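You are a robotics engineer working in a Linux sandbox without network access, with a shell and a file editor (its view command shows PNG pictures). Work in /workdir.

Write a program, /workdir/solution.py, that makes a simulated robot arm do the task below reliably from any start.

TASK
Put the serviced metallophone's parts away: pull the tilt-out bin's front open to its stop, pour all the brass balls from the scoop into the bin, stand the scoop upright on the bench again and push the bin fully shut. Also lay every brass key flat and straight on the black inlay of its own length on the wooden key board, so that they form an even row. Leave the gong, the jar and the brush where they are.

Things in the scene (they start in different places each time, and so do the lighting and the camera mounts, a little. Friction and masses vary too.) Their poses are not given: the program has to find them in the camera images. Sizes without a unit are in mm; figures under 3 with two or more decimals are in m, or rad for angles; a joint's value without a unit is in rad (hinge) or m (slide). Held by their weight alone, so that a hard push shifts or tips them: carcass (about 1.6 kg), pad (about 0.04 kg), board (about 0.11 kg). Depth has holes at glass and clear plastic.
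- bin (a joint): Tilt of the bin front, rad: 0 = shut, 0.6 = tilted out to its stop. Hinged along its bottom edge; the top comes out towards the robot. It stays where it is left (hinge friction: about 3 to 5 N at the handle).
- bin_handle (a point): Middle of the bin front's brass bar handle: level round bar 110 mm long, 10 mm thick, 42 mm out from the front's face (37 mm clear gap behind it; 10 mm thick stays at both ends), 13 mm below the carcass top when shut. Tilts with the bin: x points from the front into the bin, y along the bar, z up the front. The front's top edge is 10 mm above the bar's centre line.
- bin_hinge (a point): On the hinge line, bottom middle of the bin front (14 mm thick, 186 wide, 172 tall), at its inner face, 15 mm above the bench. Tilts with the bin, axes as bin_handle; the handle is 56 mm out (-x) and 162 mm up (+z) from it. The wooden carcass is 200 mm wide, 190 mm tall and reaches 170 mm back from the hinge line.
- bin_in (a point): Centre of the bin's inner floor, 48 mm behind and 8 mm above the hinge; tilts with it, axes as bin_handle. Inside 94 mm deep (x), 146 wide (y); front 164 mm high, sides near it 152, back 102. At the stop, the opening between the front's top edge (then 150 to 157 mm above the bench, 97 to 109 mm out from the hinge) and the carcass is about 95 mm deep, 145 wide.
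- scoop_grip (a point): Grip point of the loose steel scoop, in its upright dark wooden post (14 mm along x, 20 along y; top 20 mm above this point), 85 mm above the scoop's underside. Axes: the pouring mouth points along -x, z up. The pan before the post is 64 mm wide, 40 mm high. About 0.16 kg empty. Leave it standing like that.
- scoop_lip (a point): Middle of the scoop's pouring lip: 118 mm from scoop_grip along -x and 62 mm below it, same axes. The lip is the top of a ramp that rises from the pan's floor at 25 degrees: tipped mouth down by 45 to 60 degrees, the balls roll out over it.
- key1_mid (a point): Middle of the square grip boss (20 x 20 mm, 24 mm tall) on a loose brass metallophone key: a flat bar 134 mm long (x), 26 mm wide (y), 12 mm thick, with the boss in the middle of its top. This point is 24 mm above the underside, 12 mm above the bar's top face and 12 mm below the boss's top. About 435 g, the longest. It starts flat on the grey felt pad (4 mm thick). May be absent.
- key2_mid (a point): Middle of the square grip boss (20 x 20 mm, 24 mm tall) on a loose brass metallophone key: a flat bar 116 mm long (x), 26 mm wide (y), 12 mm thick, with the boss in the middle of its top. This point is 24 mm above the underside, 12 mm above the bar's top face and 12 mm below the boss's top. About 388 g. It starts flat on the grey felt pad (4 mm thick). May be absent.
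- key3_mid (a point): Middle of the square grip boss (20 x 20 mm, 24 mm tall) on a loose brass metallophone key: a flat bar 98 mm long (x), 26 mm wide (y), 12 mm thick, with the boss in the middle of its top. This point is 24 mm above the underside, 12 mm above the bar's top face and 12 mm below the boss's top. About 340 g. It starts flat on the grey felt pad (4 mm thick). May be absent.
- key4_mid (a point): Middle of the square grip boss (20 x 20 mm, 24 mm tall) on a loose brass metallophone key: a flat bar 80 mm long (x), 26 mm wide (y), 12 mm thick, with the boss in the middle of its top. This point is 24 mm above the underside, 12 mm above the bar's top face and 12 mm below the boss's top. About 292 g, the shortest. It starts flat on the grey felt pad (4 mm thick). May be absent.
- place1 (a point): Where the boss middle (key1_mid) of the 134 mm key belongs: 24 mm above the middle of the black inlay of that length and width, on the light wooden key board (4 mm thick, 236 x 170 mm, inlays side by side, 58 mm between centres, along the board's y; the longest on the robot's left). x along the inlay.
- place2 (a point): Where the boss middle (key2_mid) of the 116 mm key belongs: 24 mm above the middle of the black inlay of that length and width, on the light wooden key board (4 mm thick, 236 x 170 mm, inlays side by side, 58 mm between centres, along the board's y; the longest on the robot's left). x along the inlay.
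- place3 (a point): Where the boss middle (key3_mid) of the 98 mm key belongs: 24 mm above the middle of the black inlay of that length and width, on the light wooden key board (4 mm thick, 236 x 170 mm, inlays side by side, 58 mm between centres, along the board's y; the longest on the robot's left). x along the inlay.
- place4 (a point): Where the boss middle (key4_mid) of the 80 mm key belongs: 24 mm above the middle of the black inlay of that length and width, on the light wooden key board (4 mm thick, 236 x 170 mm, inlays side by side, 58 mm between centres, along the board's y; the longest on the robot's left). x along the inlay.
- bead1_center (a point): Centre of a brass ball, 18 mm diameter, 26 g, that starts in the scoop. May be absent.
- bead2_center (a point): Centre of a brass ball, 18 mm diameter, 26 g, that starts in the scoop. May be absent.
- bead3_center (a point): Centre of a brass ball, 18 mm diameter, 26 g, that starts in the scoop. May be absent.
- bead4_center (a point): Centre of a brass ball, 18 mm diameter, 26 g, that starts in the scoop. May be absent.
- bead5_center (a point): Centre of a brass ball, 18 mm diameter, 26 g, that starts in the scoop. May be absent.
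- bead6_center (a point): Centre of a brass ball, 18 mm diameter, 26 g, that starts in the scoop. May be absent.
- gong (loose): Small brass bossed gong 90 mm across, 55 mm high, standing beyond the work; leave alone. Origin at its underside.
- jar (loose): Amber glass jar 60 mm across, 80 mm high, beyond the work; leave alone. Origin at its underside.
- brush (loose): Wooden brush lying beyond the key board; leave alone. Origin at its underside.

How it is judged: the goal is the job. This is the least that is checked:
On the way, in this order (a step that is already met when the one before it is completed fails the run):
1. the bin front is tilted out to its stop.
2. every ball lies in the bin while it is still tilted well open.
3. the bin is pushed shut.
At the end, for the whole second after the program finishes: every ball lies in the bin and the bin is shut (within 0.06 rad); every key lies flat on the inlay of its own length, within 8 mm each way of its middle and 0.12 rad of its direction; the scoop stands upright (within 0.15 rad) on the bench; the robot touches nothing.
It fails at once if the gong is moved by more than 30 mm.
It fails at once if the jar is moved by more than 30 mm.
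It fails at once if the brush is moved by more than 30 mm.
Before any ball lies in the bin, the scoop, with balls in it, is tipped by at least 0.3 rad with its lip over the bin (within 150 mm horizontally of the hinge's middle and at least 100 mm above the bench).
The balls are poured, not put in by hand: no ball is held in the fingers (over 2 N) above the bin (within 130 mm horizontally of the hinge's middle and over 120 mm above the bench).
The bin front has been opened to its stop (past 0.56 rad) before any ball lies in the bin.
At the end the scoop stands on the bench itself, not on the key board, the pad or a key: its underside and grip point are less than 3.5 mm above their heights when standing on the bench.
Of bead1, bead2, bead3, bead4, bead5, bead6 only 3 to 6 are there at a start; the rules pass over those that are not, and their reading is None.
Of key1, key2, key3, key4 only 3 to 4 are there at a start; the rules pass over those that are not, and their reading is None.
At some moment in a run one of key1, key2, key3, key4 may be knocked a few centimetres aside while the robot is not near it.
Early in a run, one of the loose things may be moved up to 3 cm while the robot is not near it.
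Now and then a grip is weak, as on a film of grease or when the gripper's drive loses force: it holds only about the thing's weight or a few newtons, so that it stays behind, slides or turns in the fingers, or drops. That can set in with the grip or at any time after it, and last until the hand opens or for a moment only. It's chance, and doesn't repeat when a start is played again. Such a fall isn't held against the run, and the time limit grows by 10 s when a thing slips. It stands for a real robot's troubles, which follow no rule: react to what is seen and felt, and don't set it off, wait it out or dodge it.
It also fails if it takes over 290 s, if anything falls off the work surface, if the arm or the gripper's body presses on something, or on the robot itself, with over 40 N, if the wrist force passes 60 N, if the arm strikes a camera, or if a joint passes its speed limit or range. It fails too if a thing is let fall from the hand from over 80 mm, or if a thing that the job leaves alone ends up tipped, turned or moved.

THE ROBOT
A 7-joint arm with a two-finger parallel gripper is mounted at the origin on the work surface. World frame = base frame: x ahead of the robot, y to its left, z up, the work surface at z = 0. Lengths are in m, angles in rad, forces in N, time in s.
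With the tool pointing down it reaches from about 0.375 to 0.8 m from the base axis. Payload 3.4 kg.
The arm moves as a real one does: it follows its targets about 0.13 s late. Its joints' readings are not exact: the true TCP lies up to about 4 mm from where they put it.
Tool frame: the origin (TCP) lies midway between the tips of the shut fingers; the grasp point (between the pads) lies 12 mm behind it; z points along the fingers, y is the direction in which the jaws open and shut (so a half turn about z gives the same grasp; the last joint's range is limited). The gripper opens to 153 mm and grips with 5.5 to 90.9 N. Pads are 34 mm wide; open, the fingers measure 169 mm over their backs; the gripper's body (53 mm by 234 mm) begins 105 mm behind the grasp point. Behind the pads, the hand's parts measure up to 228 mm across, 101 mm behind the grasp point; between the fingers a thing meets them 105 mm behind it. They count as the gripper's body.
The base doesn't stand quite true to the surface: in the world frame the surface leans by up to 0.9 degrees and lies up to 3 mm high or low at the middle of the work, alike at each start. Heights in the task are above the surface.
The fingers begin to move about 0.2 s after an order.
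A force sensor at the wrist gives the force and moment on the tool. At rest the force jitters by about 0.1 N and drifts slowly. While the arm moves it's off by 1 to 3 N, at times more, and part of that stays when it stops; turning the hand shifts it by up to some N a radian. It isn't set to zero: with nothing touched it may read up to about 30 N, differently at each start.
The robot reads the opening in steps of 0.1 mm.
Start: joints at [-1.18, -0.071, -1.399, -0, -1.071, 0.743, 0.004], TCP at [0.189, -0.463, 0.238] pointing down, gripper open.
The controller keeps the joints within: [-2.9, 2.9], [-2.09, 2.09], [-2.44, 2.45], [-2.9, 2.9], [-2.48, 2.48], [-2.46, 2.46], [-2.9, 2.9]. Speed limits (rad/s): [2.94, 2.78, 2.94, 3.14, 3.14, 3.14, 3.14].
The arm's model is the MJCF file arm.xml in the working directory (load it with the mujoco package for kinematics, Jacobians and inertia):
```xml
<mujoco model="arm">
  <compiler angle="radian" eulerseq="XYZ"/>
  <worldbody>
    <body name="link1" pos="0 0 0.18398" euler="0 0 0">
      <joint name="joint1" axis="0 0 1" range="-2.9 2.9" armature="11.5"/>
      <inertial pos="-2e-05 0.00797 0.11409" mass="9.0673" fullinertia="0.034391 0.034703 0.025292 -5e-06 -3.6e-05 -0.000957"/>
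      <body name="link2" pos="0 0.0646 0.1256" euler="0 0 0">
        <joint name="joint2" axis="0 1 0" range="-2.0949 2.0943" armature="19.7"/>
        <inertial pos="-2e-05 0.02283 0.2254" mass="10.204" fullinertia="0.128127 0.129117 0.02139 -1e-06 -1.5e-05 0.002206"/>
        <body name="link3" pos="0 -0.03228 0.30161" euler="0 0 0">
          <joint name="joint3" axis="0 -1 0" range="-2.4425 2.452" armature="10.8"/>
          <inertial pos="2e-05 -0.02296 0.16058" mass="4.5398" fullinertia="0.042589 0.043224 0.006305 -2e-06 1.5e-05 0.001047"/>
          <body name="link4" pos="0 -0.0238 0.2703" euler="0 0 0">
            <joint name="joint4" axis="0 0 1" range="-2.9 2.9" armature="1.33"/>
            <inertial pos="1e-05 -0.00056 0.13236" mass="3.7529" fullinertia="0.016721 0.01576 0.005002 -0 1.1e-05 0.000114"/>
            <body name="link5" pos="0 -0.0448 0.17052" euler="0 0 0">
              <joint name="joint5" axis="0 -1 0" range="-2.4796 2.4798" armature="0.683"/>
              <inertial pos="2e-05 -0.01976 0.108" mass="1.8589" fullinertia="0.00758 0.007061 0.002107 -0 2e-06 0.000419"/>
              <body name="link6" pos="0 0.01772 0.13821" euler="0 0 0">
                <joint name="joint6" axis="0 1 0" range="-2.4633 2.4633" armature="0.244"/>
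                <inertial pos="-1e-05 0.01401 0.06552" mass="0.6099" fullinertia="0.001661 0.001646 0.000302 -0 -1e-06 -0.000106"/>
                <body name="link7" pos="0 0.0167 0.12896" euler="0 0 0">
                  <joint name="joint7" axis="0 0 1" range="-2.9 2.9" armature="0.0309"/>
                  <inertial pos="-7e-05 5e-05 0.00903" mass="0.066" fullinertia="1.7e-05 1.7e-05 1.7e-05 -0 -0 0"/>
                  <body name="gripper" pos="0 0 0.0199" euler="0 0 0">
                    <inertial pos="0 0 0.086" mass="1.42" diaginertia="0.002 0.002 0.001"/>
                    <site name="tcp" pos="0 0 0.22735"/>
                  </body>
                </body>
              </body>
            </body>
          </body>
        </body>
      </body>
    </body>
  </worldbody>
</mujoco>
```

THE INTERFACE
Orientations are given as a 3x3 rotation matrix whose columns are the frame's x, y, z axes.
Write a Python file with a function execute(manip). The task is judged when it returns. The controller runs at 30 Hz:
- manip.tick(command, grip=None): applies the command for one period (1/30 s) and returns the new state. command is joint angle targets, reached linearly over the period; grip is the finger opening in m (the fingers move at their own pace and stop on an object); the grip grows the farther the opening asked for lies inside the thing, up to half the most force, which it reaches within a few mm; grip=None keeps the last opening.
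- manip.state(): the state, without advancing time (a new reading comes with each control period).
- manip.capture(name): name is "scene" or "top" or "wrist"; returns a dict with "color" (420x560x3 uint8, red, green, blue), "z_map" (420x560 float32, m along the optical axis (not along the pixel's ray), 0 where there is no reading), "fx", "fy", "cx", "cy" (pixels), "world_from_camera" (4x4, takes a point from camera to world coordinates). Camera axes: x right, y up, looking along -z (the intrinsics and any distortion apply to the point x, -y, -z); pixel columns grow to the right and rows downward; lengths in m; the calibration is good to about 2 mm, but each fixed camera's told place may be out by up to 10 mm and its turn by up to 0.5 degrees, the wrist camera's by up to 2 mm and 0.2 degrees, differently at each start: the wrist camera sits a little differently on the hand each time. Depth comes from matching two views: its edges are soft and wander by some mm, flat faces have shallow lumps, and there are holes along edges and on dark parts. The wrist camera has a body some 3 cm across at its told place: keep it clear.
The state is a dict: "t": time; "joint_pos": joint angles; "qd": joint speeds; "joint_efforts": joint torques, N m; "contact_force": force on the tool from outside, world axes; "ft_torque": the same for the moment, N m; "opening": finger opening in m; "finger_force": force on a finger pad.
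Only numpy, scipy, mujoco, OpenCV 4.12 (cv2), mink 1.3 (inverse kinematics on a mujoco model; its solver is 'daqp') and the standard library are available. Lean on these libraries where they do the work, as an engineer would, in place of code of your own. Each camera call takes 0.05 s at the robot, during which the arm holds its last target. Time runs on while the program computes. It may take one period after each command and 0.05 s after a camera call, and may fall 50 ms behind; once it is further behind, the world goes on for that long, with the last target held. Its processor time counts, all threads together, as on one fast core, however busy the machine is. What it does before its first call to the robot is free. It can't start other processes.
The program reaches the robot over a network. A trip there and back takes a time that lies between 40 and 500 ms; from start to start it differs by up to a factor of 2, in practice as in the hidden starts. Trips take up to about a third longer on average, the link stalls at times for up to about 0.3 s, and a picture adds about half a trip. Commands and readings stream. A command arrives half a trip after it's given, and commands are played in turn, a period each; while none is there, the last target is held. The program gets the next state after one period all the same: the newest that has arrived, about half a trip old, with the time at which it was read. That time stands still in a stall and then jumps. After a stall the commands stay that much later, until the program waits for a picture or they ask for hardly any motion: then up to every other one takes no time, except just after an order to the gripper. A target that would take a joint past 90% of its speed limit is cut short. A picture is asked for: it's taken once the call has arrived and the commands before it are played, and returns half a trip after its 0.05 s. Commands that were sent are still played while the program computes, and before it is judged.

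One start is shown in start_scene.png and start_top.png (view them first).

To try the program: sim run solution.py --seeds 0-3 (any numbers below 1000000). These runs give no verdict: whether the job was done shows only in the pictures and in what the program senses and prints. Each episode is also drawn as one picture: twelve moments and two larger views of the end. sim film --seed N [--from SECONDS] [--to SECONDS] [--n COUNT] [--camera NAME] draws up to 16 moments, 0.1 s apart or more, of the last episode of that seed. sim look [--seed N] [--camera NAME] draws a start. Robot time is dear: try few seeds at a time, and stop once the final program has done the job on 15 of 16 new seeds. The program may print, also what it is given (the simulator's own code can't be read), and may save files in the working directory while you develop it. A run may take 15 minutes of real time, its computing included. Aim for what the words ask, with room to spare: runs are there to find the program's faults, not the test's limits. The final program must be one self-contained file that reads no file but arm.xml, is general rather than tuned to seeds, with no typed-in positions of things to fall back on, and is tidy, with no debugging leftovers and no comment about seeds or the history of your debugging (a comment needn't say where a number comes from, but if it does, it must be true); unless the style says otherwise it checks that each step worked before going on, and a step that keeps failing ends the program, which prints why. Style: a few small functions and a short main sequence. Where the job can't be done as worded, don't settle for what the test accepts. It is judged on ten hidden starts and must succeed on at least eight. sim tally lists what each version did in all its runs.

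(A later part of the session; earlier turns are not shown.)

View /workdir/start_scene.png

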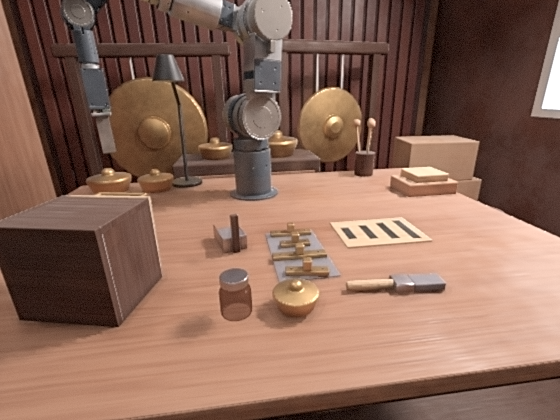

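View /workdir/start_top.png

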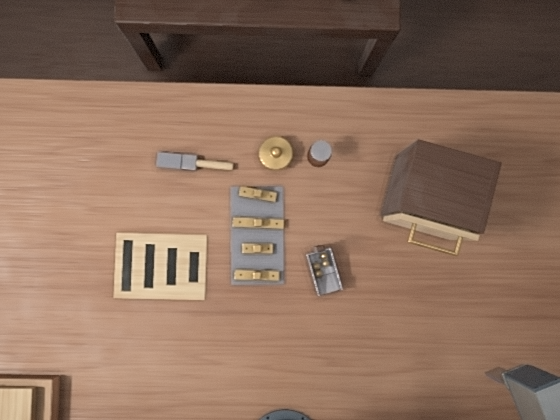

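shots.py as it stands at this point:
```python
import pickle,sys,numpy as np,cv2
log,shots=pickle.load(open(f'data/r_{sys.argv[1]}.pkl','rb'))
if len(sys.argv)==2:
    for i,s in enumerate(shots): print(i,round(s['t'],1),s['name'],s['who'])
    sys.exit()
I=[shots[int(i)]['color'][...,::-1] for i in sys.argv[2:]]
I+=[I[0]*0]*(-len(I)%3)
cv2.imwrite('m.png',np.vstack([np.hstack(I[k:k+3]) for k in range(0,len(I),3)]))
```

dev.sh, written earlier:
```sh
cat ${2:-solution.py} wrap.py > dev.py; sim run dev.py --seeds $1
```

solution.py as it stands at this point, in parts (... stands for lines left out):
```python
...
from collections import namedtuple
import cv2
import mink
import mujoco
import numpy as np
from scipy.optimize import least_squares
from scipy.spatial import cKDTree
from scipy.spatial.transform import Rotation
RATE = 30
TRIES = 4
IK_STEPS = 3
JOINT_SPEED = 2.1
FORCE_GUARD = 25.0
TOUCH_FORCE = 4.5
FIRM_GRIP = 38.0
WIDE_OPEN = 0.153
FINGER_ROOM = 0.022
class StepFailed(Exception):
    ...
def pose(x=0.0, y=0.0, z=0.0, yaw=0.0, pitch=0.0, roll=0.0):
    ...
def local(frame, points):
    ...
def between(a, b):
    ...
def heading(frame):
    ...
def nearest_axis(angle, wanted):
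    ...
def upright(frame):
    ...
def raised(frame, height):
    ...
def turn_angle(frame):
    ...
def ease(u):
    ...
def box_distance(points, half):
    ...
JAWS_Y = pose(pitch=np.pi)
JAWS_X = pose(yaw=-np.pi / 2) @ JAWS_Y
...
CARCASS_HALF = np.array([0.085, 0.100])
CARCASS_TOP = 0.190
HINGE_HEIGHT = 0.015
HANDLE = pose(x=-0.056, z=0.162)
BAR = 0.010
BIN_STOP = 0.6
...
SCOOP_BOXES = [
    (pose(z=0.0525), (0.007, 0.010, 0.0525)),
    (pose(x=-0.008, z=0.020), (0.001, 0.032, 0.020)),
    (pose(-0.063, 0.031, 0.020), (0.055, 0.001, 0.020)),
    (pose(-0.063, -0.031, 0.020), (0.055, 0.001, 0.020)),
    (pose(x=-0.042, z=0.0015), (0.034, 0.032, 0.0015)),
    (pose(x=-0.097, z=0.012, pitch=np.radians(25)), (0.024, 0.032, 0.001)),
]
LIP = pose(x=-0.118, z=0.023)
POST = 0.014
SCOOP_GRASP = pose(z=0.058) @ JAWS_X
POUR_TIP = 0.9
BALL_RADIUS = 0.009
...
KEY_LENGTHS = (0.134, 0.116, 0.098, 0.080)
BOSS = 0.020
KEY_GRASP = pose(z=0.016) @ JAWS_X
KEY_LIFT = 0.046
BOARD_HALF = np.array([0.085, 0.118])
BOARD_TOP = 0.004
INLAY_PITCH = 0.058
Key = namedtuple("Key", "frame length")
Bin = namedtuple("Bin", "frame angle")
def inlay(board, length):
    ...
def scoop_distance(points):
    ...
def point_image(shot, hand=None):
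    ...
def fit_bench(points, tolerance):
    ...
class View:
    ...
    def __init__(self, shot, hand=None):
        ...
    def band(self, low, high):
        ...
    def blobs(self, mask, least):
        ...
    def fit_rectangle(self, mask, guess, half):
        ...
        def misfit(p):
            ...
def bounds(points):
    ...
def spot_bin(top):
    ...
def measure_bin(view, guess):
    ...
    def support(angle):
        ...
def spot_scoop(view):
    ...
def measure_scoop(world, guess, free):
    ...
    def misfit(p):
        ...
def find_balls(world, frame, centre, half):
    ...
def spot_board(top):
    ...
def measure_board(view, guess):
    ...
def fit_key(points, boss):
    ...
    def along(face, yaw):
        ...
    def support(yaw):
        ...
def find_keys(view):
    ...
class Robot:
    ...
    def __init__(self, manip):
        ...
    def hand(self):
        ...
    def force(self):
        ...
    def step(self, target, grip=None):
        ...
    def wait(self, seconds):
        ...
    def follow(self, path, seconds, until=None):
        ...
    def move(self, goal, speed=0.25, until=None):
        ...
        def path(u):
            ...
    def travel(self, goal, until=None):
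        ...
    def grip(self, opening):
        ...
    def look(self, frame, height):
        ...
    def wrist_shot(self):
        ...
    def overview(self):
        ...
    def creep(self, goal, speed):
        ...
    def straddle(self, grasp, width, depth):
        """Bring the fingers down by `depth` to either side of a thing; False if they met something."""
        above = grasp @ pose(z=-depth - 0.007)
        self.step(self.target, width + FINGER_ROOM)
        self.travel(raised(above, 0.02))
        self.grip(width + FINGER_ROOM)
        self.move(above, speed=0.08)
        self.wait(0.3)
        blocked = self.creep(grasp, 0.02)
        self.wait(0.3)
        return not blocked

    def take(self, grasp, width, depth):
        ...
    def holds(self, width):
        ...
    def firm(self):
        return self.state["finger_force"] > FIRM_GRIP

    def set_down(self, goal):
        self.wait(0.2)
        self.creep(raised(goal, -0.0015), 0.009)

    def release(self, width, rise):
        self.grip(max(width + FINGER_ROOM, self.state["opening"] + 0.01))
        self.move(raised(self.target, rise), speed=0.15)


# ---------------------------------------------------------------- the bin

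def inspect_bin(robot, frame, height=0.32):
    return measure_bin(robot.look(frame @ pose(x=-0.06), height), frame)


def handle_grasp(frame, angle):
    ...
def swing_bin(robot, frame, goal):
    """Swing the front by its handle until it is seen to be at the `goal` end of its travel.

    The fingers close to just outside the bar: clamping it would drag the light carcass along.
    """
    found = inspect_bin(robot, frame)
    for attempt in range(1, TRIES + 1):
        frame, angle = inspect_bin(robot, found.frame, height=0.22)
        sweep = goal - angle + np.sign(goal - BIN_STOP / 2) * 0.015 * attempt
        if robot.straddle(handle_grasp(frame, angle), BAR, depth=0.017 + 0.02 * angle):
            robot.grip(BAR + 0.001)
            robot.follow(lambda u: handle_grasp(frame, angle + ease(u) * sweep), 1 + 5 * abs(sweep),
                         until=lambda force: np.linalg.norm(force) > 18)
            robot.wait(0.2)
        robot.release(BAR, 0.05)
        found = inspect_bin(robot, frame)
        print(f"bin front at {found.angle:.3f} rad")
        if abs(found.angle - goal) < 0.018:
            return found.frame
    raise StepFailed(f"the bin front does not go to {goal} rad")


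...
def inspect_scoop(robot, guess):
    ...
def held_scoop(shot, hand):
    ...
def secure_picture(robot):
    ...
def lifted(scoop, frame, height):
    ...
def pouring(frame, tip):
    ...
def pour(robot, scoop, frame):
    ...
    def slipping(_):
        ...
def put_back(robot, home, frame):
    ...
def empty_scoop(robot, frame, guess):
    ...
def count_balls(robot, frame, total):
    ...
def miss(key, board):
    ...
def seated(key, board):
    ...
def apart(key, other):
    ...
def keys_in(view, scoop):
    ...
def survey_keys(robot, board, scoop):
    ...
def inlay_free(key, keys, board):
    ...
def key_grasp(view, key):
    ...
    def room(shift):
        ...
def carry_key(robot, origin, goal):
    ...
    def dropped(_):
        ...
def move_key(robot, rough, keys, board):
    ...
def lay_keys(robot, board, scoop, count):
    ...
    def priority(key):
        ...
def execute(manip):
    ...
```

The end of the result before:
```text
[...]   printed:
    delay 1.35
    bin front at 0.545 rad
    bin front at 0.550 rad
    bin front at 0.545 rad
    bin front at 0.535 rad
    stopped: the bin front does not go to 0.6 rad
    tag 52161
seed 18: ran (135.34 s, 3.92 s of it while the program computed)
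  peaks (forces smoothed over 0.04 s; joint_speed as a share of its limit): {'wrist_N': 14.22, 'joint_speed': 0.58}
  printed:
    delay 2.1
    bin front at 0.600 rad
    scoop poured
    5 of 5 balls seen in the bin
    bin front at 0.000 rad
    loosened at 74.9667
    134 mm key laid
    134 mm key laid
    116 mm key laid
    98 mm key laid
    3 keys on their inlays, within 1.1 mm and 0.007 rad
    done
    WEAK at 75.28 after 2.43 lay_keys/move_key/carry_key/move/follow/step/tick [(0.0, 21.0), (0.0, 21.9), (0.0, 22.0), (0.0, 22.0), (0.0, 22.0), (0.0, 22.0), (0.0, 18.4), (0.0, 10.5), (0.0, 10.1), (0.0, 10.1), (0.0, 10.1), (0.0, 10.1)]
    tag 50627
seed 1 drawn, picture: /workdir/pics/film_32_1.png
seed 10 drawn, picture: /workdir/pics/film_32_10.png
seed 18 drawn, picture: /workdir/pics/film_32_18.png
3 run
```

```bash
cd /workdir; python plot.py 48243 12.5 15.5 4; cat > e8.py <<'E'
exec(open('ed.py').read())
cut("    def release","# ---------------------------------------------------------------- the bin",'''    def release(self, width, back):
        """Let go, and draw the fingers out along their own length."""
        self.grip(width + FINGER_ROOM)
        self.move(self.target @ pose(z=-back), speed=0.15)


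''')
save()
E
python e8.py;  (cat solution.py; echo "WIDTH=.020;DELAYS={'48243':1.4,'52161':1.35,'50627':2.1}
"; cat inj.py) > inj_sol.py; sh dev.sh 1,10 inj_sol.py
```

```text
12.53 [ 440.8 -313.4  105.4] [-2.3 -0.1 -4. ] [ 1.2 -0.3  3.4] 11.1 1.1 swing_bin/follow/step/tick
12.66 [ 438.9 -313.3  102.4] [-1.8 -0.2 -3.4] [ 1.1 -0.3  3.3] 11.1 1.1 swing_bin/follow/step/tick
12.79 [ 437.2 -313.2   99.7] [-1.3 -0.3 -2.7] [ 0.9 -0.6  2.9] 11.1 1.1 swing_bin/follow/step/tick
12.93 [ 436.  -313.2   97.4] [-0.8 -0.3 -1.8] [1.5 0.2 2.8] 11.1 1.0 swing_bin/follow/step/tick
13.07 [ 435.3 -313.2   95.9] [-0.5 -0.3 -1.2] [1.2 0.1 2.9] 11.1 1.0 swing_bin/follow/step/tick
13.20 [ 434.8 -313.2   94.9] [-0.3 -0.2 -0.6] [0.9 0.2 2.9] 11.1 1.0 swing_bin/follow/step/tick
13.32 [ 434.6 -313.3   94.4] [-0.1 -0.2 -0.3] [1.1 0.7 2.9] 11.1 1.0 swing_bin/follow/step/tick
13.46 [ 434.5 -313.3   94.2] [-0.1 -0.1 -0.1] [1.4 0.7 2.8] 11.1 1.0 swing_bin/wait/step/tick
13.60 [ 434.5 -313.3   94.1] [-0.1 -0.1 -0. ] [1.2 0.9 3. ] 11.1 1.0 swing_bin/wait/step/tick
13.73 [ 434.5 -313.3   94.1] [-0.  -0.1 -0. ] [1.2 1.1 2.9] 11.1 1.0 swing_bin/release/grip/step/tick
13.87 [ 434.5 -313.3   94.1] [-0.  -0.1 -0. ] [1.5 1.4 2.7] 11.1 1.0 swing_bin/release/grip/step/tick
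13.99 [ 434.2 -313.3   93.9] [ 0.2 -0.2  0.2] [0.2 0.1 0.3] 25.8 0.0 swing_bin/release/grip/step/tick
14.13 [ 434.1 -313.2   93.8] [ 0.3 -0.2  0.4] [-0.2  0.2  0.2] 31.6 0.0 swing_bin/release/grip/wait/step/tick
14.27 [ 434.1 -313.3   93.8] [ 0.3 -0.2  0.8] [-0.   0.1  0.2] 31.9 0.0 swing_bin/release/move/follow/step/tick
14.40 [ 434.1 -313.3   93.8] [ 0.3 -0.2  8.5] [-0.2  0.3  0.2] 31.9 0.0 swing_bin/release/move/follow/step/tick
14.53 [ 433.5 -312.3   97.6] [ 0.9 -1.1 21.5] [-0.5  0.6 -1.3] 31.9 0.0 swing_bin/release/move/follow/step/tick
14.67 [ 433.8 -312.8  112.8] [ 0.6 -0.6 23.2] [ 0.1  0.1 -0.4] 31.9 0.0 swing_bin/release/move/follow/step/tick
14.79 [ 435.5 -314.7  132. ] [-1.1  1.2 11.7] [ 0.6 -0.5  0.8] 31.9 0.0 swing_bin/release/move/follow/step/tick
14.93 [ 435.  -314.8  143.6] [-0.5  1.3  0.6] [-2.7 -0.3 -3. ] 31.9 1.6 inspect_bin/look/travel/move/follow/step/tick
15.06 [ 434.7 -314.5  144.6] [-0.3  1.   4.8] [-0.9 -1.1 -0.4] 31.9 0.4 inspect_bin/look/travel/move/follow/step/tick
15.20 [ 432.5 -311.8  145. ] [ 1.9 -1.7 24.1] [-3.4 -0.5 -6. ] 42.4 1.7 inspect_bin/look/travel/move/follow/step/tick
15.33 [ 432.6 -311.1  159. ] [ 1.8 -2.4 44.6] [ 0.1 -0.4 -2.3] 70.5 0.0 inspect_bin/look/travel/move/follow/step/tick
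15.47 [ 434.6 -312.5  192. ] [-0.2 -0.9 54.4] [-0.6 -0.4 -1. ] 100.0 0.0 inspect_bin/look/travel/move/follow/step/tick
seed 1: ran (151.72 s, 4.45 s of it while the program computed)
  peaks (forces smoothed over 0.04 s; joint_speed as a share of its limit): {'wrist_N': 17.04, 'joint_speed': 0.6}
  printed:
    delay 1.4
    bin front at 0.600 rad
    scoop poured
    4 of 4 balls seen in the bin
    bin front at 0.000 rad
    loosened at 75.6333
    134 mm key slipped or was obstructed
    134 mm key laid
    116 mm key laid
    98 mm key laid
    80 mm key laid
    4 keys on their inlays, within 1.8 mm and 0.003 rad
    done
    WEAK at 75.93 after 1.73 lay_keys/move_key/carry_key/move/follow/step/tick [(0.0, 20.8), (0.0, 21.9), (0.0, 22.0), (0.0, 22.0), (0.0, 22.0), (0.0, 22.0), (0.0, 22.0), (0.0, 11.5), (0.0, 10.1), (0.0, 16.2), (0.0, 39.1), (0.0, 41.9)]
    tag 48243
seed 10: ran (161.11 s, 5.19 s of it while the program computed)
  peaks (forces smoothed over 0.04 s; joint_speed as a share of its limit): {'wrist_N': 22.24, 'joint_speed': 0.59}
  printed:
    delay 1.35
    bin front at 0.595 rad
    scoop slipped or was obstructed
    scoop poured
    5 of 5 balls seen in the bin
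    bin front at -0.005 rad
    loosened at 86.1833
    134 mm key slipped or was obstructed
    134 mm key laid
    116 mm key laid
    98 mm key laid
    80 mm key laid
    4 keys on their inlays, within 2.3 mm and 0.008 rad
    done
    PEAK 29.15 21 empty_scoop/release/grip/step/tick
    PEAK 29.15 21 empty_scoop/release/grip/step/tick
    PEAK 29.15 21 empty_scoop/release/grip/step/tick
    PEAK 29.15 21 empty_scoop/release/grip/step/tick
    PEAK 52.62 23 empty_scoop/release/grip/step/tick
    PEAK 155.23 23 lay_keys/move_key/release/grip/step/tick
    WEAK at 26.61 after 0.66 empty_scoop/pour/move/follow/step/tick [(20.4, 13.9), (45.5, 13.8), (45.5, 13.8), (45.5, 13.8), (45.5, 13.8), (45.5, 13.8), (45.5, 13.8), (45.5, 13.8), (45.5, 13.8), (45.5, 13.8)]
    WEAK at 86.48 after 1.67 lay_keys/move_key/carry_key/move/follow/step/tick [(0.0, 20.5), (0.0, 21.9), (0.0, 22.0), (0.0, 22.0), (0.0, 22.0), (0.0, 22.0), (0.0, 19.5), (0.0, 10.7), (0.0, 10.1), (0.0, 22.0), (0.0, 40.3), (0.0, 41.9)]
    WEAK at 120.54 after 5.17 lay_keys/move_key/carry_key/set_down/creep/follow/step/tick [(29.5, 19.8), (45.4, 19.8), (45.5, 19.8), (45.5, 19.8), (0.0, 22.2), (0.0, 39.9), (0.0, 41.9), (0.0, 42.0), (0.0, 42.0), (0.0, 42.0), (0.0, 42.0), (0.0, 42.0)]
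    tag 52161
seed 1 drawn, picture: /workdir/pics/film_34_1.png
seed 10 drawn, picture: /workdir/pics/film_34_10.png
2 run
```

```bash
cd /workdir; cat > e9.py <<'E'
exec(open('ed.py').read())
rep('''        self.step(self.target, width + FINGER_ROOM)
        self.travel(raised(above, 0.02))
        self.grip(width + FINGER_ROOM)
        self.move(above, speed=0.08)
''','''        self.grip(width + FINGER_ROOM)
        self.travel(above @ pose(z=-0.03))
        self.move(above, speed=0.08)
''')
rep("robot.release(BAR, 0.05)","robot.release(BAR, 0.08)")
save()
E
python e9.py; for t in 48243 52161; do I=$(python shots.py $t | grep move_key | head -3 | cut -d' ' -f1); python shots.py $t $I; cp m.png $t.png; done; python -c "
import cv2,numpy as np;cv2.imwrite('m.png',np.vstack([cv2.imread(t+'.png') for t in('48243','52161')]))"; cat solution.py
```

View /workdir/m.png

```text
"""Put the metallophone's parts away: pour the balls into the bin and lay the keys on their inlays.

The top camera finds things roughly; the wrist camera measures each one just before it is handled and
checks the result afterwards. Poses are 4x4 matrices in the world frame; units are m, rad, N and s.
"""
from collections import namedtuple

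import cv2
import mink
import mujoco
import numpy as np
from scipy.optimize import least_squares
from scipy.spatial import cKDTree
from scipy.spatial.transform import Rotation

RATE = 30
TRIES = 4
IK_STEPS = 3
JOINT_SPEED = 2.1
FORCE_GUARD = 25.0
TOUCH_FORCE = 4.5
FIRM_GRIP = 38.0
WIDE_OPEN = 0.153
FINGER_ROOM = 0.022


class StepFailed(Exception):
    """A step of the job could not be done."""


# ---------------------------------------------------------------- geometry

def pose(x=0.0, y=0.0, z=0.0, yaw=0.0, pitch=0.0, roll=0.0):
    frame = np.eye(4)
    frame[:3, :3] = Rotation.from_euler("ZYX", [yaw, pitch, roll]).as_matrix()
    frame[:3, 3] = x, y, z
    return frame


def local(frame, points):
    return (points - frame[:3, 3]) @ frame[:3, :3]


def between(a, b):
    return np.linalg.inv(a) @ b


def heading(frame):
    return np.arctan2(frame[1, 0], frame[0, 0])


def nearest_axis(angle, wanted):
    """The direction along the line at `angle` that is nearer to `wanted`."""
    return wanted + (angle - wanted + np.pi / 2) % np.pi - np.pi / 2


def upright(frame):
    return pose(*frame[:3, 3], yaw=heading(frame))


def raised(frame, height):
    return pose(z=height) @ frame


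def turn_angle(frame):
    return Rotation.from_matrix(frame[:3, :3]).magnitude()


def ease(u):
    return u ** 3 * (10 - 15 * u + 6 * u * u)


def box_distance(points, half):
    """Signed distance from a box or rectangle centred on the origin."""
    over = np.abs(points) - half
    return np.linalg.norm(np.maximum(over, 0), axis=-1) + np.minimum(over.max(axis=-1), 0)


# Hand pointing down, with the jaws along a thing's y axis or along its x axis.
JAWS_Y = pose(pitch=np.pi)
JAWS_X = pose(yaw=-np.pi / 2) @ JAWS_Y

# Bin frame: the middle of the hinge line, x into the carcass.
CARCASS_HALF = np.array([0.085, 0.100])
CARCASS_TOP = 0.190
HINGE_HEIGHT = 0.015
HANDLE = pose(x=-0.056, z=0.162)
BAR = 0.010
BIN_STOP = 0.6

# Scoop frame: on its underside, below the post; the mouth points along -x.
SCOOP_BOXES = [
    (pose(z=0.0525), (0.007, 0.010, 0.0525)),
    (pose(x=-0.008, z=0.020), (0.001, 0.032, 0.020)),
    (pose(-0.063, 0.031, 0.020), (0.055, 0.001, 0.020)),
    (pose(-0.063, -0.031, 0.020), (0.055, 0.001, 0.020)),
    (pose(x=-0.042, z=0.0015), (0.034, 0.032, 0.0015)),
    (pose(x=-0.097, z=0.012, pitch=np.radians(25)), (0.024, 0.032, 0.001)),
]
LIP = pose(x=-0.118, z=0.023)
POST = 0.014
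SCOOP_GRASP = pose(z=0.058) @ JAWS_X
POUR_TIP = 0.9
BALL_RADIUS = 0.009

# Key and board frames: the middle of the underside, x along the key or the inlays.
KEY_LENGTHS = (0.134, 0.116, 0.098, 0.080)
BOSS = 0.020
KEY_GRASP = pose(z=0.016) @ JAWS_X
KEY_LIFT = 0.046
BOARD_HALF = np.array([0.085, 0.118])
BOARD_TOP = 0.004
INLAY_PITCH = 0.058

Key = namedtuple("Key", "frame length")
Bin = namedtuple("Bin", "frame angle")


def inlay(board, length):
    return board @ pose(y=(1.5 - KEY_LENGTHS.index(length)) * INLAY_PITCH, z=BOARD_TOP)


def scoop_distance(points):
    return np.min([box_distance(local(frame, points), half) for frame, half in SCOOP_BOXES], axis=0)


# ---------------------------------------------------------------- seeing

def point_image(shot, hand=None):
    """World point of each pixel; NaN at holes, on depth jumps and above the fingertips of `hand`."""
    depth = cv2.medianBlur(shot["z_map"], 3)
    v, u = np.indices(depth.shape)
    rays = np.dstack([(u - shot["cx"]) / shot["fx"], (shot["cy"] - v) / shot["fy"], -np.ones(depth.shape)])
    camera = shot["world_from_camera"]
    points = (rays * depth[..., None]) @ camera[:3, :3].T + camera[:3, 3]
    bad = (depth == 0) | (cv2.morphologyEx(depth, cv2.MORPH_GRADIENT, np.ones((3, 3))) > 0.04 * depth)
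    if hand is not None:
        bad |= local(hand, points)[..., 2] < 0.005
    points[bad] = np.nan
    return points


def fit_bench(points, tolerance):
    """Frame of the lowest large plane near z = 0."""
    low = points[::4, ::4][np.abs(points[::4, ::4, 2]) < 0.03]
    if len(low) < 200:
        raise StepFailed("the bench is not in view")
    design = np.c_[low[:, :2], np.ones(len(low))]
    picks = np.random.default_rng(0).integers(len(low), size=(100, 3))
    planes = (np.linalg.pinv(design[picks]) @ low[picks, 2:])[..., 0]
    above = low[:, 2] - planes @ design.T
    plane = planes[np.argmax((np.abs(above) < tolerance).sum(1) - 3 * (above < -2 * tolerance).sum(1))]
    for _ in range(3):
        near = np.abs(low[:, 2] - design @ plane) < tolerance
        plane = np.linalg.lstsq(design[near], low[near, 2], rcond=None)[0]
    return pose(z=plane[2], pitch=-plane[0], roll=plane[1])


class View:
    """A picture as points in the frame of the bench, so that z is the height above it."""

    def __init__(self, shot, hand=None):
        self.grey = cv2.cvtColor(shot["color"], cv2.COLOR_RGB2GRAY)
        self.world = point_image(shot, hand)
        self.bench = fit_bench(self.world, 0.003 * shot["world_from_camera"][2, 3])
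        self.points = local(self.bench, self.world)
        self.height = self.points[..., 2]

    def band(self, low, high):
        """Mask of the pixels between two heights, within the arm's reach in front of it."""
        x, y = self.points[..., 0], self.points[..., 1]
        return (self.height > low) & (self.height < high) & (x > 0.25) & (np.hypot(x, y) < 0.95)

    def blobs(self, mask, least):
        """Points of each connected patch of at least `least` pixels, the largest first."""
        _, labels, stats, _ = cv2.connectedComponentsWithStats(mask.astype(np.uint8), connectivity=4)
        areas = stats[:, cv2.CC_STAT_AREA]
        return [self.points[labels == i] for i in np.argsort(-areas) if i and areas[i] >= least]

    def fit_rectangle(self, mask, guess, half):
        """Pose on the bench of a rectangle fitted to the outline of the patch of `mask` that covers `guess`."""
        guess = upright(between(self.bench, guess))
        points = local(guess, self.points)
        solid = cv2.morphologyEx(mask.astype(np.uint8), cv2.MORPH_CLOSE, np.ones((3, 3)))
        _, labels = cv2.connectedComponents(cv2.morphologyEx(solid, cv2.MORPH_OPEN, np.ones((5, 5))))
        covering = labels[box_distance(points[..., :2], half) < 0]
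        patch = (labels == np.bincount(covering, minlength=2)[1:].argmax() + 1).astype(np.uint8)
        edge = points[mask & (patch > cv2.erode(patch, np.ones((3, 3))))]

        def misfit(p):
            return box_distance(local(pose(p[0], p[1], yaw=p[2]), edge)[:, :2], half)

        fit = np.zeros(3)
        for scale in (0.015, 0.005, 0.001):
            edge = edge[np.abs(misfit(fit)) < 4 * scale]
            if len(edge) < 100:
                raise StepFailed("an outline is not where it was expected")
            fit = least_squares(misfit, fit, loss="cauchy", f_scale=scale, x_scale=[0.005, 0.005, 0.03]).x
        return self.bench @ guess @ pose(fit[0], fit[1], -guess[2, 3], yaw=fit[2])


def bounds(points):
    """Centre, length, width and long direction of the smallest rectangle around points."""
    centre, (a, b), degrees = cv2.minAreaRect(points[:, :2].astype(np.float32))
    return np.array(centre), max(a, b), min(a, b), np.radians(degrees + (0 if a >= b else 90))


def spot_bin(top):
    """Rough bin frame: the large flat top at the carcass's height, its front towards the robot."""
    for blob in top.blobs(top.band(CARCASS_TOP - 0.007, CARCASS_TOP + 0.01), 1000):
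        centre, length, width, angle = bounds(blob)
        if 0.15 < width and length < 0.25:
            outward = np.arctan2(centre[1], centre[0]) / 2
            yaw = outward + nearest_axis(2 * (angle - outward), 0) / 2
            return top.bench @ pose(*centre, yaw=yaw) @ pose(x=-CARCASS_HALF[0], z=HINGE_HEIGHT)
    raise StepFailed("the bin is not to be seen")


def measure_bin(view, guess):
    """The hinge from the outline of the carcass's top; the tilt from the handle and the front's top edge."""
    middle = guess @ pose(x=CARCASS_HALF[0], z=-HINGE_HEIGHT)
    level = np.median(view.height[view.band(CARCASS_TOP - 0.008, CARCASS_TOP + 0.008)])
    middle = view.fit_rectangle(view.band(level - 0.0018, level + 0.004), middle, CARCASS_HALF - 0.001)
    frame = middle @ pose(x=-CARCASS_HALF[0], z=level - CARCASS_TOP + HINGE_HEIGHT)
    points = local(frame, view.world[view.height > 0.1])
    points = points[(np.abs(points[:, 1]) < 0.04) & (points[:, 0] < 0)]

    def support(angle):
        tilted = local(pose(pitch=-angle), points)[:, ::2]
        bar = np.linalg.norm(tilted - HANDLE[:3:2, 3], axis=1) - 0.005
        edge = box_distance(tilted - (-0.007, 0.162), (0.007, 0.010))
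        return sum(np.sqrt(np.exp(-(gap / 0.002) ** 2).sum()) for gap in (bar, edge))

    return Bin(frame, max(np.arange(-0.03, BIN_STOP + 0.06, 0.005), key=support))


def spot_scoop(view):
    """Rough frame of the standing scoop, from the top of its post and the side where the pan is."""
    for blob in view.blobs(view.band(0.088, 0.25), 6):
        centre, length, _, _ = bounds(blob)
        if length < 0.045 and abs(np.percentile(blob[:, 2], 80) - 0.105) < 0.008:
            pan = view.points[view.band(0.012, 0.045)]
            pan = pan[np.linalg.norm(pan[:, :2] - centre, axis=1) < 0.125]
            frames = [pose(*centre, yaw=yaw) for yaw in np.arange(-np.pi, np.pi, 0.05)]
            support = [np.sum(scoop_distance(local(frame, pan[::1 + len(pan) // 500])) < 0.004) for frame in frames]
            return view.bench @ frames[np.argmax(support)]
    raise StepFailed("the scoop is not to be seen standing upright")


def measure_scoop(world, guess, free):
    """The scoop's pose fitted near `guess` over the `free` arguments of pose(); None if it is not there."""
    points = local(guess, world[::2, ::2].reshape(-1, 3))
    near = box_distance(points - (-0.055, 0, 0.06), (0.075, 0.045, 0.055)) < 0
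    among_balls = box_distance(points - (-0.045, 0, 0.01), (0.034, 0.027, 0.02)) < 0
    points = points[near & ~among_balls]
    if len(points) < 150:
        return None
    points = points[::1 + len(points) // 1000]

    def misfit(p):
        return scoop_distance(local(pose(**dict(zip(free, p))), points))

    fit = np.zeros(len(free))
    for scale in (0.003, 0.001):
        fit = least_squares(misfit, fit, loss="cauchy", f_scale=scale, x_scale="jac", max_nfev=15).x
    return guess @ pose(**dict(zip(free, fit))) if np.mean(np.abs(misfit(fit)) < 0.002) > 0.5 else None


def find_balls(world, frame, centre, half):
    """Centres of the balls within a box in `frame`: on a ball, all surface normals meet at one point."""
    smooth = cv2.GaussianBlur(world, (3, 3), 0)
    normals = np.cross(np.gradient(smooth, axis=0), np.gradient(smooth, axis=1))
    inside = (box_distance(local(frame, smooth) - centre, half) < BALL_RADIUS) & np.isfinite(normals[..., 0])
    areas = np.linalg.norm(normals[inside], axis=1)
    votes = smooth[inside] - BALL_RADIUS * normals[inside] / areas[:, None]
    support = np.array([areas[near].sum() for near in cKDTree(votes).query_ball_point(votes, 0.0025)])
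    balls = []
    for i in np.argsort(-support)[:np.sum(support > 100e-6)]:
        if all(np.linalg.norm(votes[i] - ball) > 1.5 * BALL_RADIUS for ball in balls):
            balls.append(votes[i])
    return balls


def spot_board(top):
    """Rough board frame from the row of dark inlays."""
    around = cv2.morphologyEx(top.grey, cv2.MORPH_CLOSE, np.ones((17, 17)))
    stripes = [bounds(blob) for blob in top.blobs(top.band(-0.005, 0.011) & (top.grey < 0.6 * around), 100)]
    centres = np.array([centre for centre, length, width, _ in stripes if 0.06 < length < 0.15 and width < 0.04])
    for a in centres:
        for b in centres:
            row = np.linspace(a, b, 4)
            if b[1] - a[1] > 2 * INLAY_PITCH and cKDTree(centres).query(row)[0].max() < 0.008:
                return top.bench @ pose(*row.mean(0), yaw=np.arctan2(a[0] - b[0], b[1] - a[1]))
    raise StepFailed("the key board is not to be seen")


def measure_board(view, guess):
    return view.fit_rectangle(view.band(BOARD_TOP / 2, 0.2), guess, BOARD_HALF)


def fit_key(points, boss):
    """The key whose boss top is at the frame `boss`: a bar 24 mm lower that reaches equally far both ways."""
    near = local(boss, points)
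    radius = np.linalg.norm(near[:, :2], axis=1)
    ring = (radius > 0.018) & (radius < 0.038)
    on_bar = (np.abs(near[:, 2] + 0.024) < 0.006) & (radius > 0.018)
    bar, inner = near[on_bar, :2], near[on_bar & ring, :2]

    def along(face, yaw):
        return face @ np.array([[np.cos(yaw), -np.sin(yaw)], [np.sin(yaw), np.cos(yaw)]])

    def support(yaw):
        x, y = along(inner, yaw).T
        return min(np.sum((np.abs(y) < 0.012) & (side * x > 0)) for side in (1, -1))

    yaw = max(np.arange(0, np.pi, 0.04), key=support)
    if support(yaw) <= max(0.05 * ring.sum(), 2 * support(yaw + np.pi / 2)):
        return None
    x, y = along(bar, yaw).T
    ends = [np.sort(np.r_[0.034, side * x[(np.abs(y) < 0.008) & (side * x > 0.034)]]) for side in (1, -1)]
    reach = [end[np.argmax(np.diff(np.r_[end, np.inf]) > 0.004)] for end in ends]
    span = sum(reach) if abs(reach[0] - reach[1]) < 0.01 else 2 * min(reach)
    length = min(KEY_LENGTHS, key=lambda known: abs(known - span))
    for _ in range(3):
        face = bar[box_distance(along(bar, yaw), (length / 2, 0.013)) < 0.003]
        axis = np.linalg.svd(face - face.mean(0), full_matrices=False)[2][0]
        yaw = np.arctan2(axis[1], axis[0])
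    return Key(boss @ pose(z=-0.036, yaw=nearest_axis(yaw, 0.75 * np.pi)), length)


def find_keys(view):
    """Every key with its boss upwards, whether it lies level or leans on something."""
    keys = []
    for blob in view.blobs(view.band(0.025, 0.075), 15):
        top = blob[blob[:, 2] > np.percentile(blob[:, 2], 97) - 0.009]
        centre, length, width, _ = bounds(top)
        if not 0.009 < width <= length < 0.032 or bounds(blob)[2] > 0.06:
            continue
        middle = top[np.linalg.norm(top[:, :2] - centre, axis=1) < 0.008]
        design = np.c_[middle[:, :2] - centre, np.ones(len(middle))]
        *slope, level = np.linalg.lstsq(design, middle[:, 2], rcond=None)[0]
        points = view.points[np.linalg.norm(view.points[..., :2] - centre, axis=-1) < 0.08]
        fits = [fit_key(points, pose(*centre, level, pitch=-x, roll=y)) for x, y in ((0, 0), np.arctan(slope))]
        key = max(filter(None, fits), key=lambda fit: fit.length, default=None)
        if key:
            keys.append(Key(view.bench @ key.frame, key.length))
    return keys


# ---------------------------------------------------------------- moving

class Robot:
    """Streams tool poses to the arm, and reads its force sensor, gripper and cameras."""
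< truncated lines 354-411 >
... Rotation.from_rotvec(ease(u) * turn).as_matrix() @ start[:3, :3]
            return frame

        seconds = max(0.3 + np.linalg.norm(shift) / speed, np.linalg.norm(turn) / 0.9)
        return self.follow(path, seconds, until)

    def travel(self, goal, until=None):
        """Go to `goal` by way of the higher of the two heights."""
        climb = goal[2, 3] - self.target[2, 3]
        corner = raised(self.target, climb) if climb > 0 else raised(goal, -climb)
        for stop in (corner, goal):
            if not np.allclose(stop, self.target, atol=0.004) and self.move(stop, until=until):
                return True
        return False

    def grip(self, opening):
        """Order an opening and wait until the fingers have reached it or press on something."""
        closing = opening < self.state["opening"]
        self.step(self.target, opening)
        for _ in range(2 * RATE):
            if abs(self.state["opening"] - opening) < 0.001 or closing and self.firm():
                break
            self.step(self.target)
        self.wait(0.1)

    def look(self, frame, height):
        """Wrist view of `frame` from above, between the open fingers."""
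        self.step(self.target, WIDE_OPEN)
        self.travel(frame @ pose(z=height) @ JAWS_X @ pose(x=0.025))
        self.wait(0.2)
        return View(*self.wrist_shot())

    def wrist_shot(self):
        """A wrist picture and the hand's pose at the moment it was taken."""
        self.wait(0.2)
        shot = self.manip.capture("wrist")
        return shot, shot["world_from_camera"] @ np.linalg.inv(self.mount)

    def overview(self):
        return View(self.manip.capture("top"))

    def creep(self, goal, speed):
        """Move slowly and straight to `goal`; on meeting something, ease off and return True."""
        start = self.target
        shift = goal[:3, 3] - start[:3, 3]
        touched = self.follow(lambda u: pose(*u * shift) @ start, np.linalg.norm(shift) / speed,
                              until=lambda force: force[2] > TOUCH_FORCE)
        if touched:
            self.step(pose(*self.hand[:3, 3] - self.target[:3, 3] + (0, 0, 0.001)) @ self.target)
        return touched

    def straddle(self, grasp, width, depth):
        """Bring the fingers down by `depth` to either side of a thing; False if they met something."""
        above = grasp @ pose(z=-depth - 0.007)
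        self.grip(width + FINGER_ROOM)
        self.travel(above @ pose(z=-0.03))
        self.move(above, speed=0.08)
        self.wait(0.3)
        blocked = self.creep(grasp, 0.02)
        self.wait(0.3)
        return not blocked

    def take(self, grasp, width, depth):
        if not self.straddle(grasp, width, depth):
            return False
        self.grip(width - 0.01)
        return self.holds(width) and self.firm()

    def holds(self, width):
        return abs(self.state["opening"] - width) < 0.005

    def firm(self):
        return self.state["finger_force"] > FIRM_GRIP

    def set_down(self, goal):
        self.wait(0.2)
        self.creep(raised(goal, -0.0015), 0.009)

    def release(self, width, back):
        """Let go, and draw the fingers out along their own length."""
        self.grip(width + FINGER_ROOM)
        self.move(self.target @ pose(z=-back), speed=0.15)


# ---------------------------------------------------------------- the bin

def inspect_bin(robot, frame, height=0.32):
    return measure_bin(robot.look(frame @ pose(x=-0.06), height), frame)


def handle_grasp(frame, angle):
    """The hand leans out by half the bin's tilt. It also reaches deeper the more the bin is open,
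    so that the pads' friction on the bar helps the swing in either direction."""
    return frame @ pose(pitch=-angle) @ HANDLE @ pose(pitch=angle / 2) @ pose(z=-0.012 - 0.02 * angle) @ JAWS_X


def swing_bin(robot, frame, goal):
    """Swing the front by its handle until it is seen to be at the `goal` end of its travel.

    The fingers close to just outside the bar: clamping it would drag the light carcass along.
    """
    found = inspect_bin(robot, frame)
    for attempt in range(1, TRIES + 1):
        frame, angle = inspect_bin(robot, found.frame, height=0.22)
        sweep = goal - angle + np.sign(goal - BIN_STOP / 2) * 0.015 * attempt
        if robot.straddle(handle_grasp(frame, angle), BAR, depth=0.017 + 0.02 * angle):
            robot.grip(BAR + 0.001)
            robot.follow(lambda u: handle_grasp(frame, angle + ease(u) * sweep), 1 + 5 * abs(sweep),
                         until=lambda force: np.linalg.norm(force) > 18)
            robot.wait(0.2)
        robot.release(BAR, 0.08)
        found = inspect_bin(robot, frame)
        print(f"bin front at {found.angle:.3f} rad")
        if abs(found.angle - goal) < 0.018:
            return found.frame
    raise StepFailed(f"the bin front does not go to {goal} rad")


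# ---------------------------------------------------------------- the balls

def inspect_scoop(robot, guess):
    """The scoop's frame on the bench, whether it stands squarely on it, and the number of balls in it."""
    view = robot.look(guess @ pose(x=-0.04), 0.16)
    scoop = measure_scoop(view.world, spot_scoop(view), ("x", "y", "yaw"))
    exact = None if scoop is None else measure_scoop(view.world, scoop, ("z", "pitch", "roll"))
    if exact is None:
        raise StepFailed("the scoop is not standing upright")
    lift = between(scoop, exact)
    balls = find_balls(view.world, scoop, (-0.063, 0, 0.02), (0.055, 0.03, 0.02))
    return scoop, lift[2, 3] < 0.0025 and turn_angle(lift) < 0.04, len(balls)


def held_scoop(shot, hand):
    """The hand's pose in the frame of the scoop it holds; None if the scoop has gone."""
    world = point_image(shot, hand)
    for slide in (0, 0.015, 0.03):
        scoop = measure_scoop(world, hand @ np.linalg.inv(SCOOP_GRASP) @ pose(z=-slide), ("y", "z", "roll"))
        if scoop is not None:
            return between(scoop, hand)
    return None


def secure_picture(robot):
    """A wrist picture, if the scoop is gripped firmly and still sits in the fingers as it was taken."""
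    picture = robot.wrist_shot()
    grasp = held_scoop(*picture)
    if grasp is None or not robot.firm():
        return None
    slip = between(SCOOP_GRASP, grasp)
    return picture if np.linalg.norm(slip[:3, 3]) < 0.007 and turn_angle(slip) < 0.08 else None


def lifted(scoop, frame, height):
    """Hand pose on the scoop's way up or down, which slants away from the overhanging bin front."""
    rise = height - (scoop @ SCOOP_GRASP)[2, 3]
    return raised(pose(*frame[:3, 1] * max(rise - 0.02, 0) / 4) @ scoop @ SCOOP_GRASP, rise)


def pouring(frame, tip):
    """Hand pose that has the lip over the near side of the open bin, the mouth pointing along its width."""
    lip = pose(-0.05, 0.03, 0.185 - 0.025 * min(2 * tip / POUR_TIP, 1), yaw=np.pi / 2, pitch=-tip)
    return frame @ lip @ np.linalg.inv(LIP) @ SCOOP_GRASP


def pour(robot, scoop, frame):
    """Carry the gripped scoop to the bin and tip it out; False if it slipped on the way there."""
    def slipping(_):
        return not robot.firm()

    beside = pouring(frame @ pose(x=-0.015), 0)
    if (robot.move(raised(robot.target, 0.02), speed=0.06, until=slipping) or not secure_picture(robot)
            or robot.move(lifted(scoop, frame, beside[2, 3]), until=slipping) or robot.move(beside, until=slipping)
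            or not (picture := secure_picture(robot))):
        return False
    frame = measure_bin(View(*picture), frame).frame
    robot.move(pouring(frame, 0))
    robot.follow(lambda u: pouring(frame, POUR_TIP * ease(u)), 3.2)
    robot.wait(0.7)
    robot.follow(lambda u: pouring(frame, POUR_TIP * ease(1 - u)), 1.4)
    return True


def put_back(robot, home, frame):
    """Stand the scoop at `home`, allowing for any slip in the fingers."""
    robot.travel(lifted(home, frame, robot.target[2, 3]))
    robot.move(lifted(home, frame, min(robot.target[2, 3], (home @ SCOOP_GRASP)[2, 3] + 0.05)))
    grasp = held_scoop(*robot.wrist_shot())
    if grasp is not None:
        robot.move(raised(home @ grasp, 0.008), speed=0.08)
        robot.set_down(home @ grasp)


def empty_scoop(robot, frame, guess):
    """Pour until the scoop stands empty on the bench; returns its frame and how many balls it held."""
    home, _, total = inspect_scoop(robot, guess)
    scoop = home
    for _ in range(TRIES + 1):
        poured = False
        if robot.take(scoop @ SCOOP_GRASP, POST, depth=0.047):
            poured = pour(robot, scoop, frame)
            if robot.holds(POST):
                put_back(robot, home, frame)
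        robot.release(POST, 0.09)
        print("scoop", "poured" if poured else "slipped or was obstructed")
        scoop, standing, left = inspect_scoop(robot, home)
        if standing and not left:
            return scoop, total
    raise StepFailed("the scoop does not end up empty on the bench")


def count_balls(robot, frame, total):
    """Look into the open bin, from more than one side if need be, until all the balls are seen."""
    for x, y in ((-0.06, 0), (-0.11, 0.03), (-0.11, -0.03)):
        view = robot.look(frame @ pose(x, y), 0.32)
        frame, angle = measure_bin(view, frame)
        seen = len(find_balls(view.world, frame @ pose(pitch=-angle), (0.048, 0, 0.04), (0.047, 0.073, 0.035)))
        print(f"{seen} of {total} balls seen in the bin")
        if seen >= total:
            return frame
    raise StepFailed("not every ball is in the bin")


# ---------------------------------------------------------------- the keys

def miss(key, board):
    """How far a key is from its inlay: along it, across it, in height and in direction."""
    error = between(inlay(board, key.length), key.frame)
    return np.r_[error[:3, 3], nearest_axis(heading(error), 0)]


def seated(key, board):
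    return np.all(np.abs(miss(key, board)) < (0.004, 0.004, 0.002, 0.05))


def apart(key, other):
    return np.linalg.norm(key.frame[:2, 3] - other.frame[:2, 3])


def keys_in(view, scoop):
    """The keys in a view, without anything that is really a part of the scoop."""
    return [key for key in find_keys(view) if scoop_distance(local(scoop, raised(key.frame, 0.036)[:3, 3])) > 0.012]


def survey_keys(robot, board, scoop):
    """The board measured afresh, and every key: exactly around the board, roughly elsewhere."""
    view = robot.look(board @ pose(yaw=np.pi / 2), 0.19)
    board = measure_board(view, board)
    close = keys_in(view, scoop)
    keys = [key for key in close if box_distance(local(board, key.frame[:3, 3])[:2], BOARD_HALF) < 0.04]
    for others in (keys_in(robot.overview(), scoop), close):
        keys += [other for other in others if all(apart(other, key) > 0.03 for key in keys)]
    return board, keys


def inlay_free(key, keys, board):
    spines = [(other.frame @ pose(x=x))[:3, 3] for other in keys if apart(key, other) > 0.022
              for x in np.linspace(-other.length / 2, other.length / 2, 9)]
    place = inlay(board, key.length)
    return all(box_distance(local(place, point)[:2], (key.length / 2, 0.013)) > 0.016 for point in spines)


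def key_grasp(view, key):
    """The grasp in the key's frame, shifted sideways as needed to keep the fingers off its neighbours."""
    points = local(key.frame, view.world.reshape(-1, 3))
    points = points[(points[:, 2] > 0.018) & (box_distance(points[:, :2], (0.012, 0.012)) > 0.003), :2]

    def room(shift):
        return np.min(box_distance(points - (0, shift), (0.032, 0.017)), initial=0.012)

    return pose(y=max((0, 0.004, -0.004, 0.008, -0.008), key=room)) @ KEY_GRASP


def carry_key(robot, origin, goal):
    """Take the gripped key from `origin` to `goal`; back again if it slips at once or the way down is barred."""
    def dropped(_):
        return not robot.holds(BOSS)

    arrived = False
    if not (robot.move(raised(origin, KEY_LIFT), speed=0.1, until=lambda _: not robot.firm())
            or robot.move(raised(goal, KEY_LIFT), speed=0.2, until=dropped)):
        robot.wait(0.2)
        arrived = not robot.creep(raised(goal, 0.009), 0.025)
        if not arrived and robot.holds(BOSS):
            robot.travel(raised(origin, KEY_LIFT), until=dropped)
    if robot.holds(BOSS):
        robot.set_down(goal if arrived else origin)
    return arrived


def move_key(robot, rough, keys, board):
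    """One try at laying the key seen near `rough`; returns its length if it got to its inlay."""
    view = robot.look(upright(rough.frame), 0.13)
    key = min(find_keys(view), key=lambda seen: apart(seen, rough), default=None)
    if key is None or apart(key, rough) > 0.04 or not inlay_free(key, keys, board):
        return None
    grasp = key_grasp(view, key)
    goal = inlay(board, key.length) @ pose(yaw=np.pi) @ grasp
    arrived = robot.take(key.frame @ grasp, BOSS, depth=0.020) and carry_key(robot, key.frame @ grasp, goal)
    robot.release(BOSS, 0.05)
    print(f"{key.length * 1000:.0f} mm key", "laid" if arrived else "slipped or was obstructed")
    return key.length if arrived else None


def lay_keys(robot, board, scoop, count):
    """Lay keys until all are seen on their inlays; the small error in each is taken off the aim for the next."""
    def priority(key):
        failures = sum(apart(key, other) < 0.02 for other in failed)
        on_another = miss(key, board)[2] > 0.008
        return inlay_free(key, keys, board), -(failures // 2), on_another, key.length

    trim, laid, failed = np.zeros(2), None, []
    for _ in range(count + 2 * TRIES):
        board, keys = survey_keys(robot, board, scoop)
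        for key in keys:
            if key.length == laid and np.abs(miss(key, board)[:2]).max() < 0.007:
                trim -= 0.7 * miss(key, board)[:2]
        loose = [key for key in keys if not seated(key, board)]
        if loose:
            key = max(loose, key=priority)
            laid = move_key(robot, key, keys, board @ pose(*trim))
            if not laid:
                failed.append(key)
        elif len(keys) >= count:
            worst = np.abs([miss(key, board) for key in keys]).max(axis=0)
            print(f"{len(keys)} keys on their inlays, within {worst[:2].max() * 1000:.1f} mm and {worst[3]:.3f} rad")
            return
    raise StepFailed("not every key lies on its inlay")


# ---------------------------------------------------------------- the job

def execute(manip):
    robot = Robot(manip)
    try:
        top = robot.overview()
        frame, scoop, board = spot_bin(top), spot_scoop(top), spot_board(top)
        key_count = len(keys_in(top, scoop))

        frame = swing_bin(robot, frame, BIN_STOP)
        scoop, ball_count = empty_scoop(robot, frame, scoop)
        frame = count_balls(robot, frame, ball_count)
        swing_bin(robot, frame, 0.0)
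        lay_keys(robot, board, scoop, key_count)
        print("done")
    except StepFailed as reason:
        print("stopped:", reason)
```

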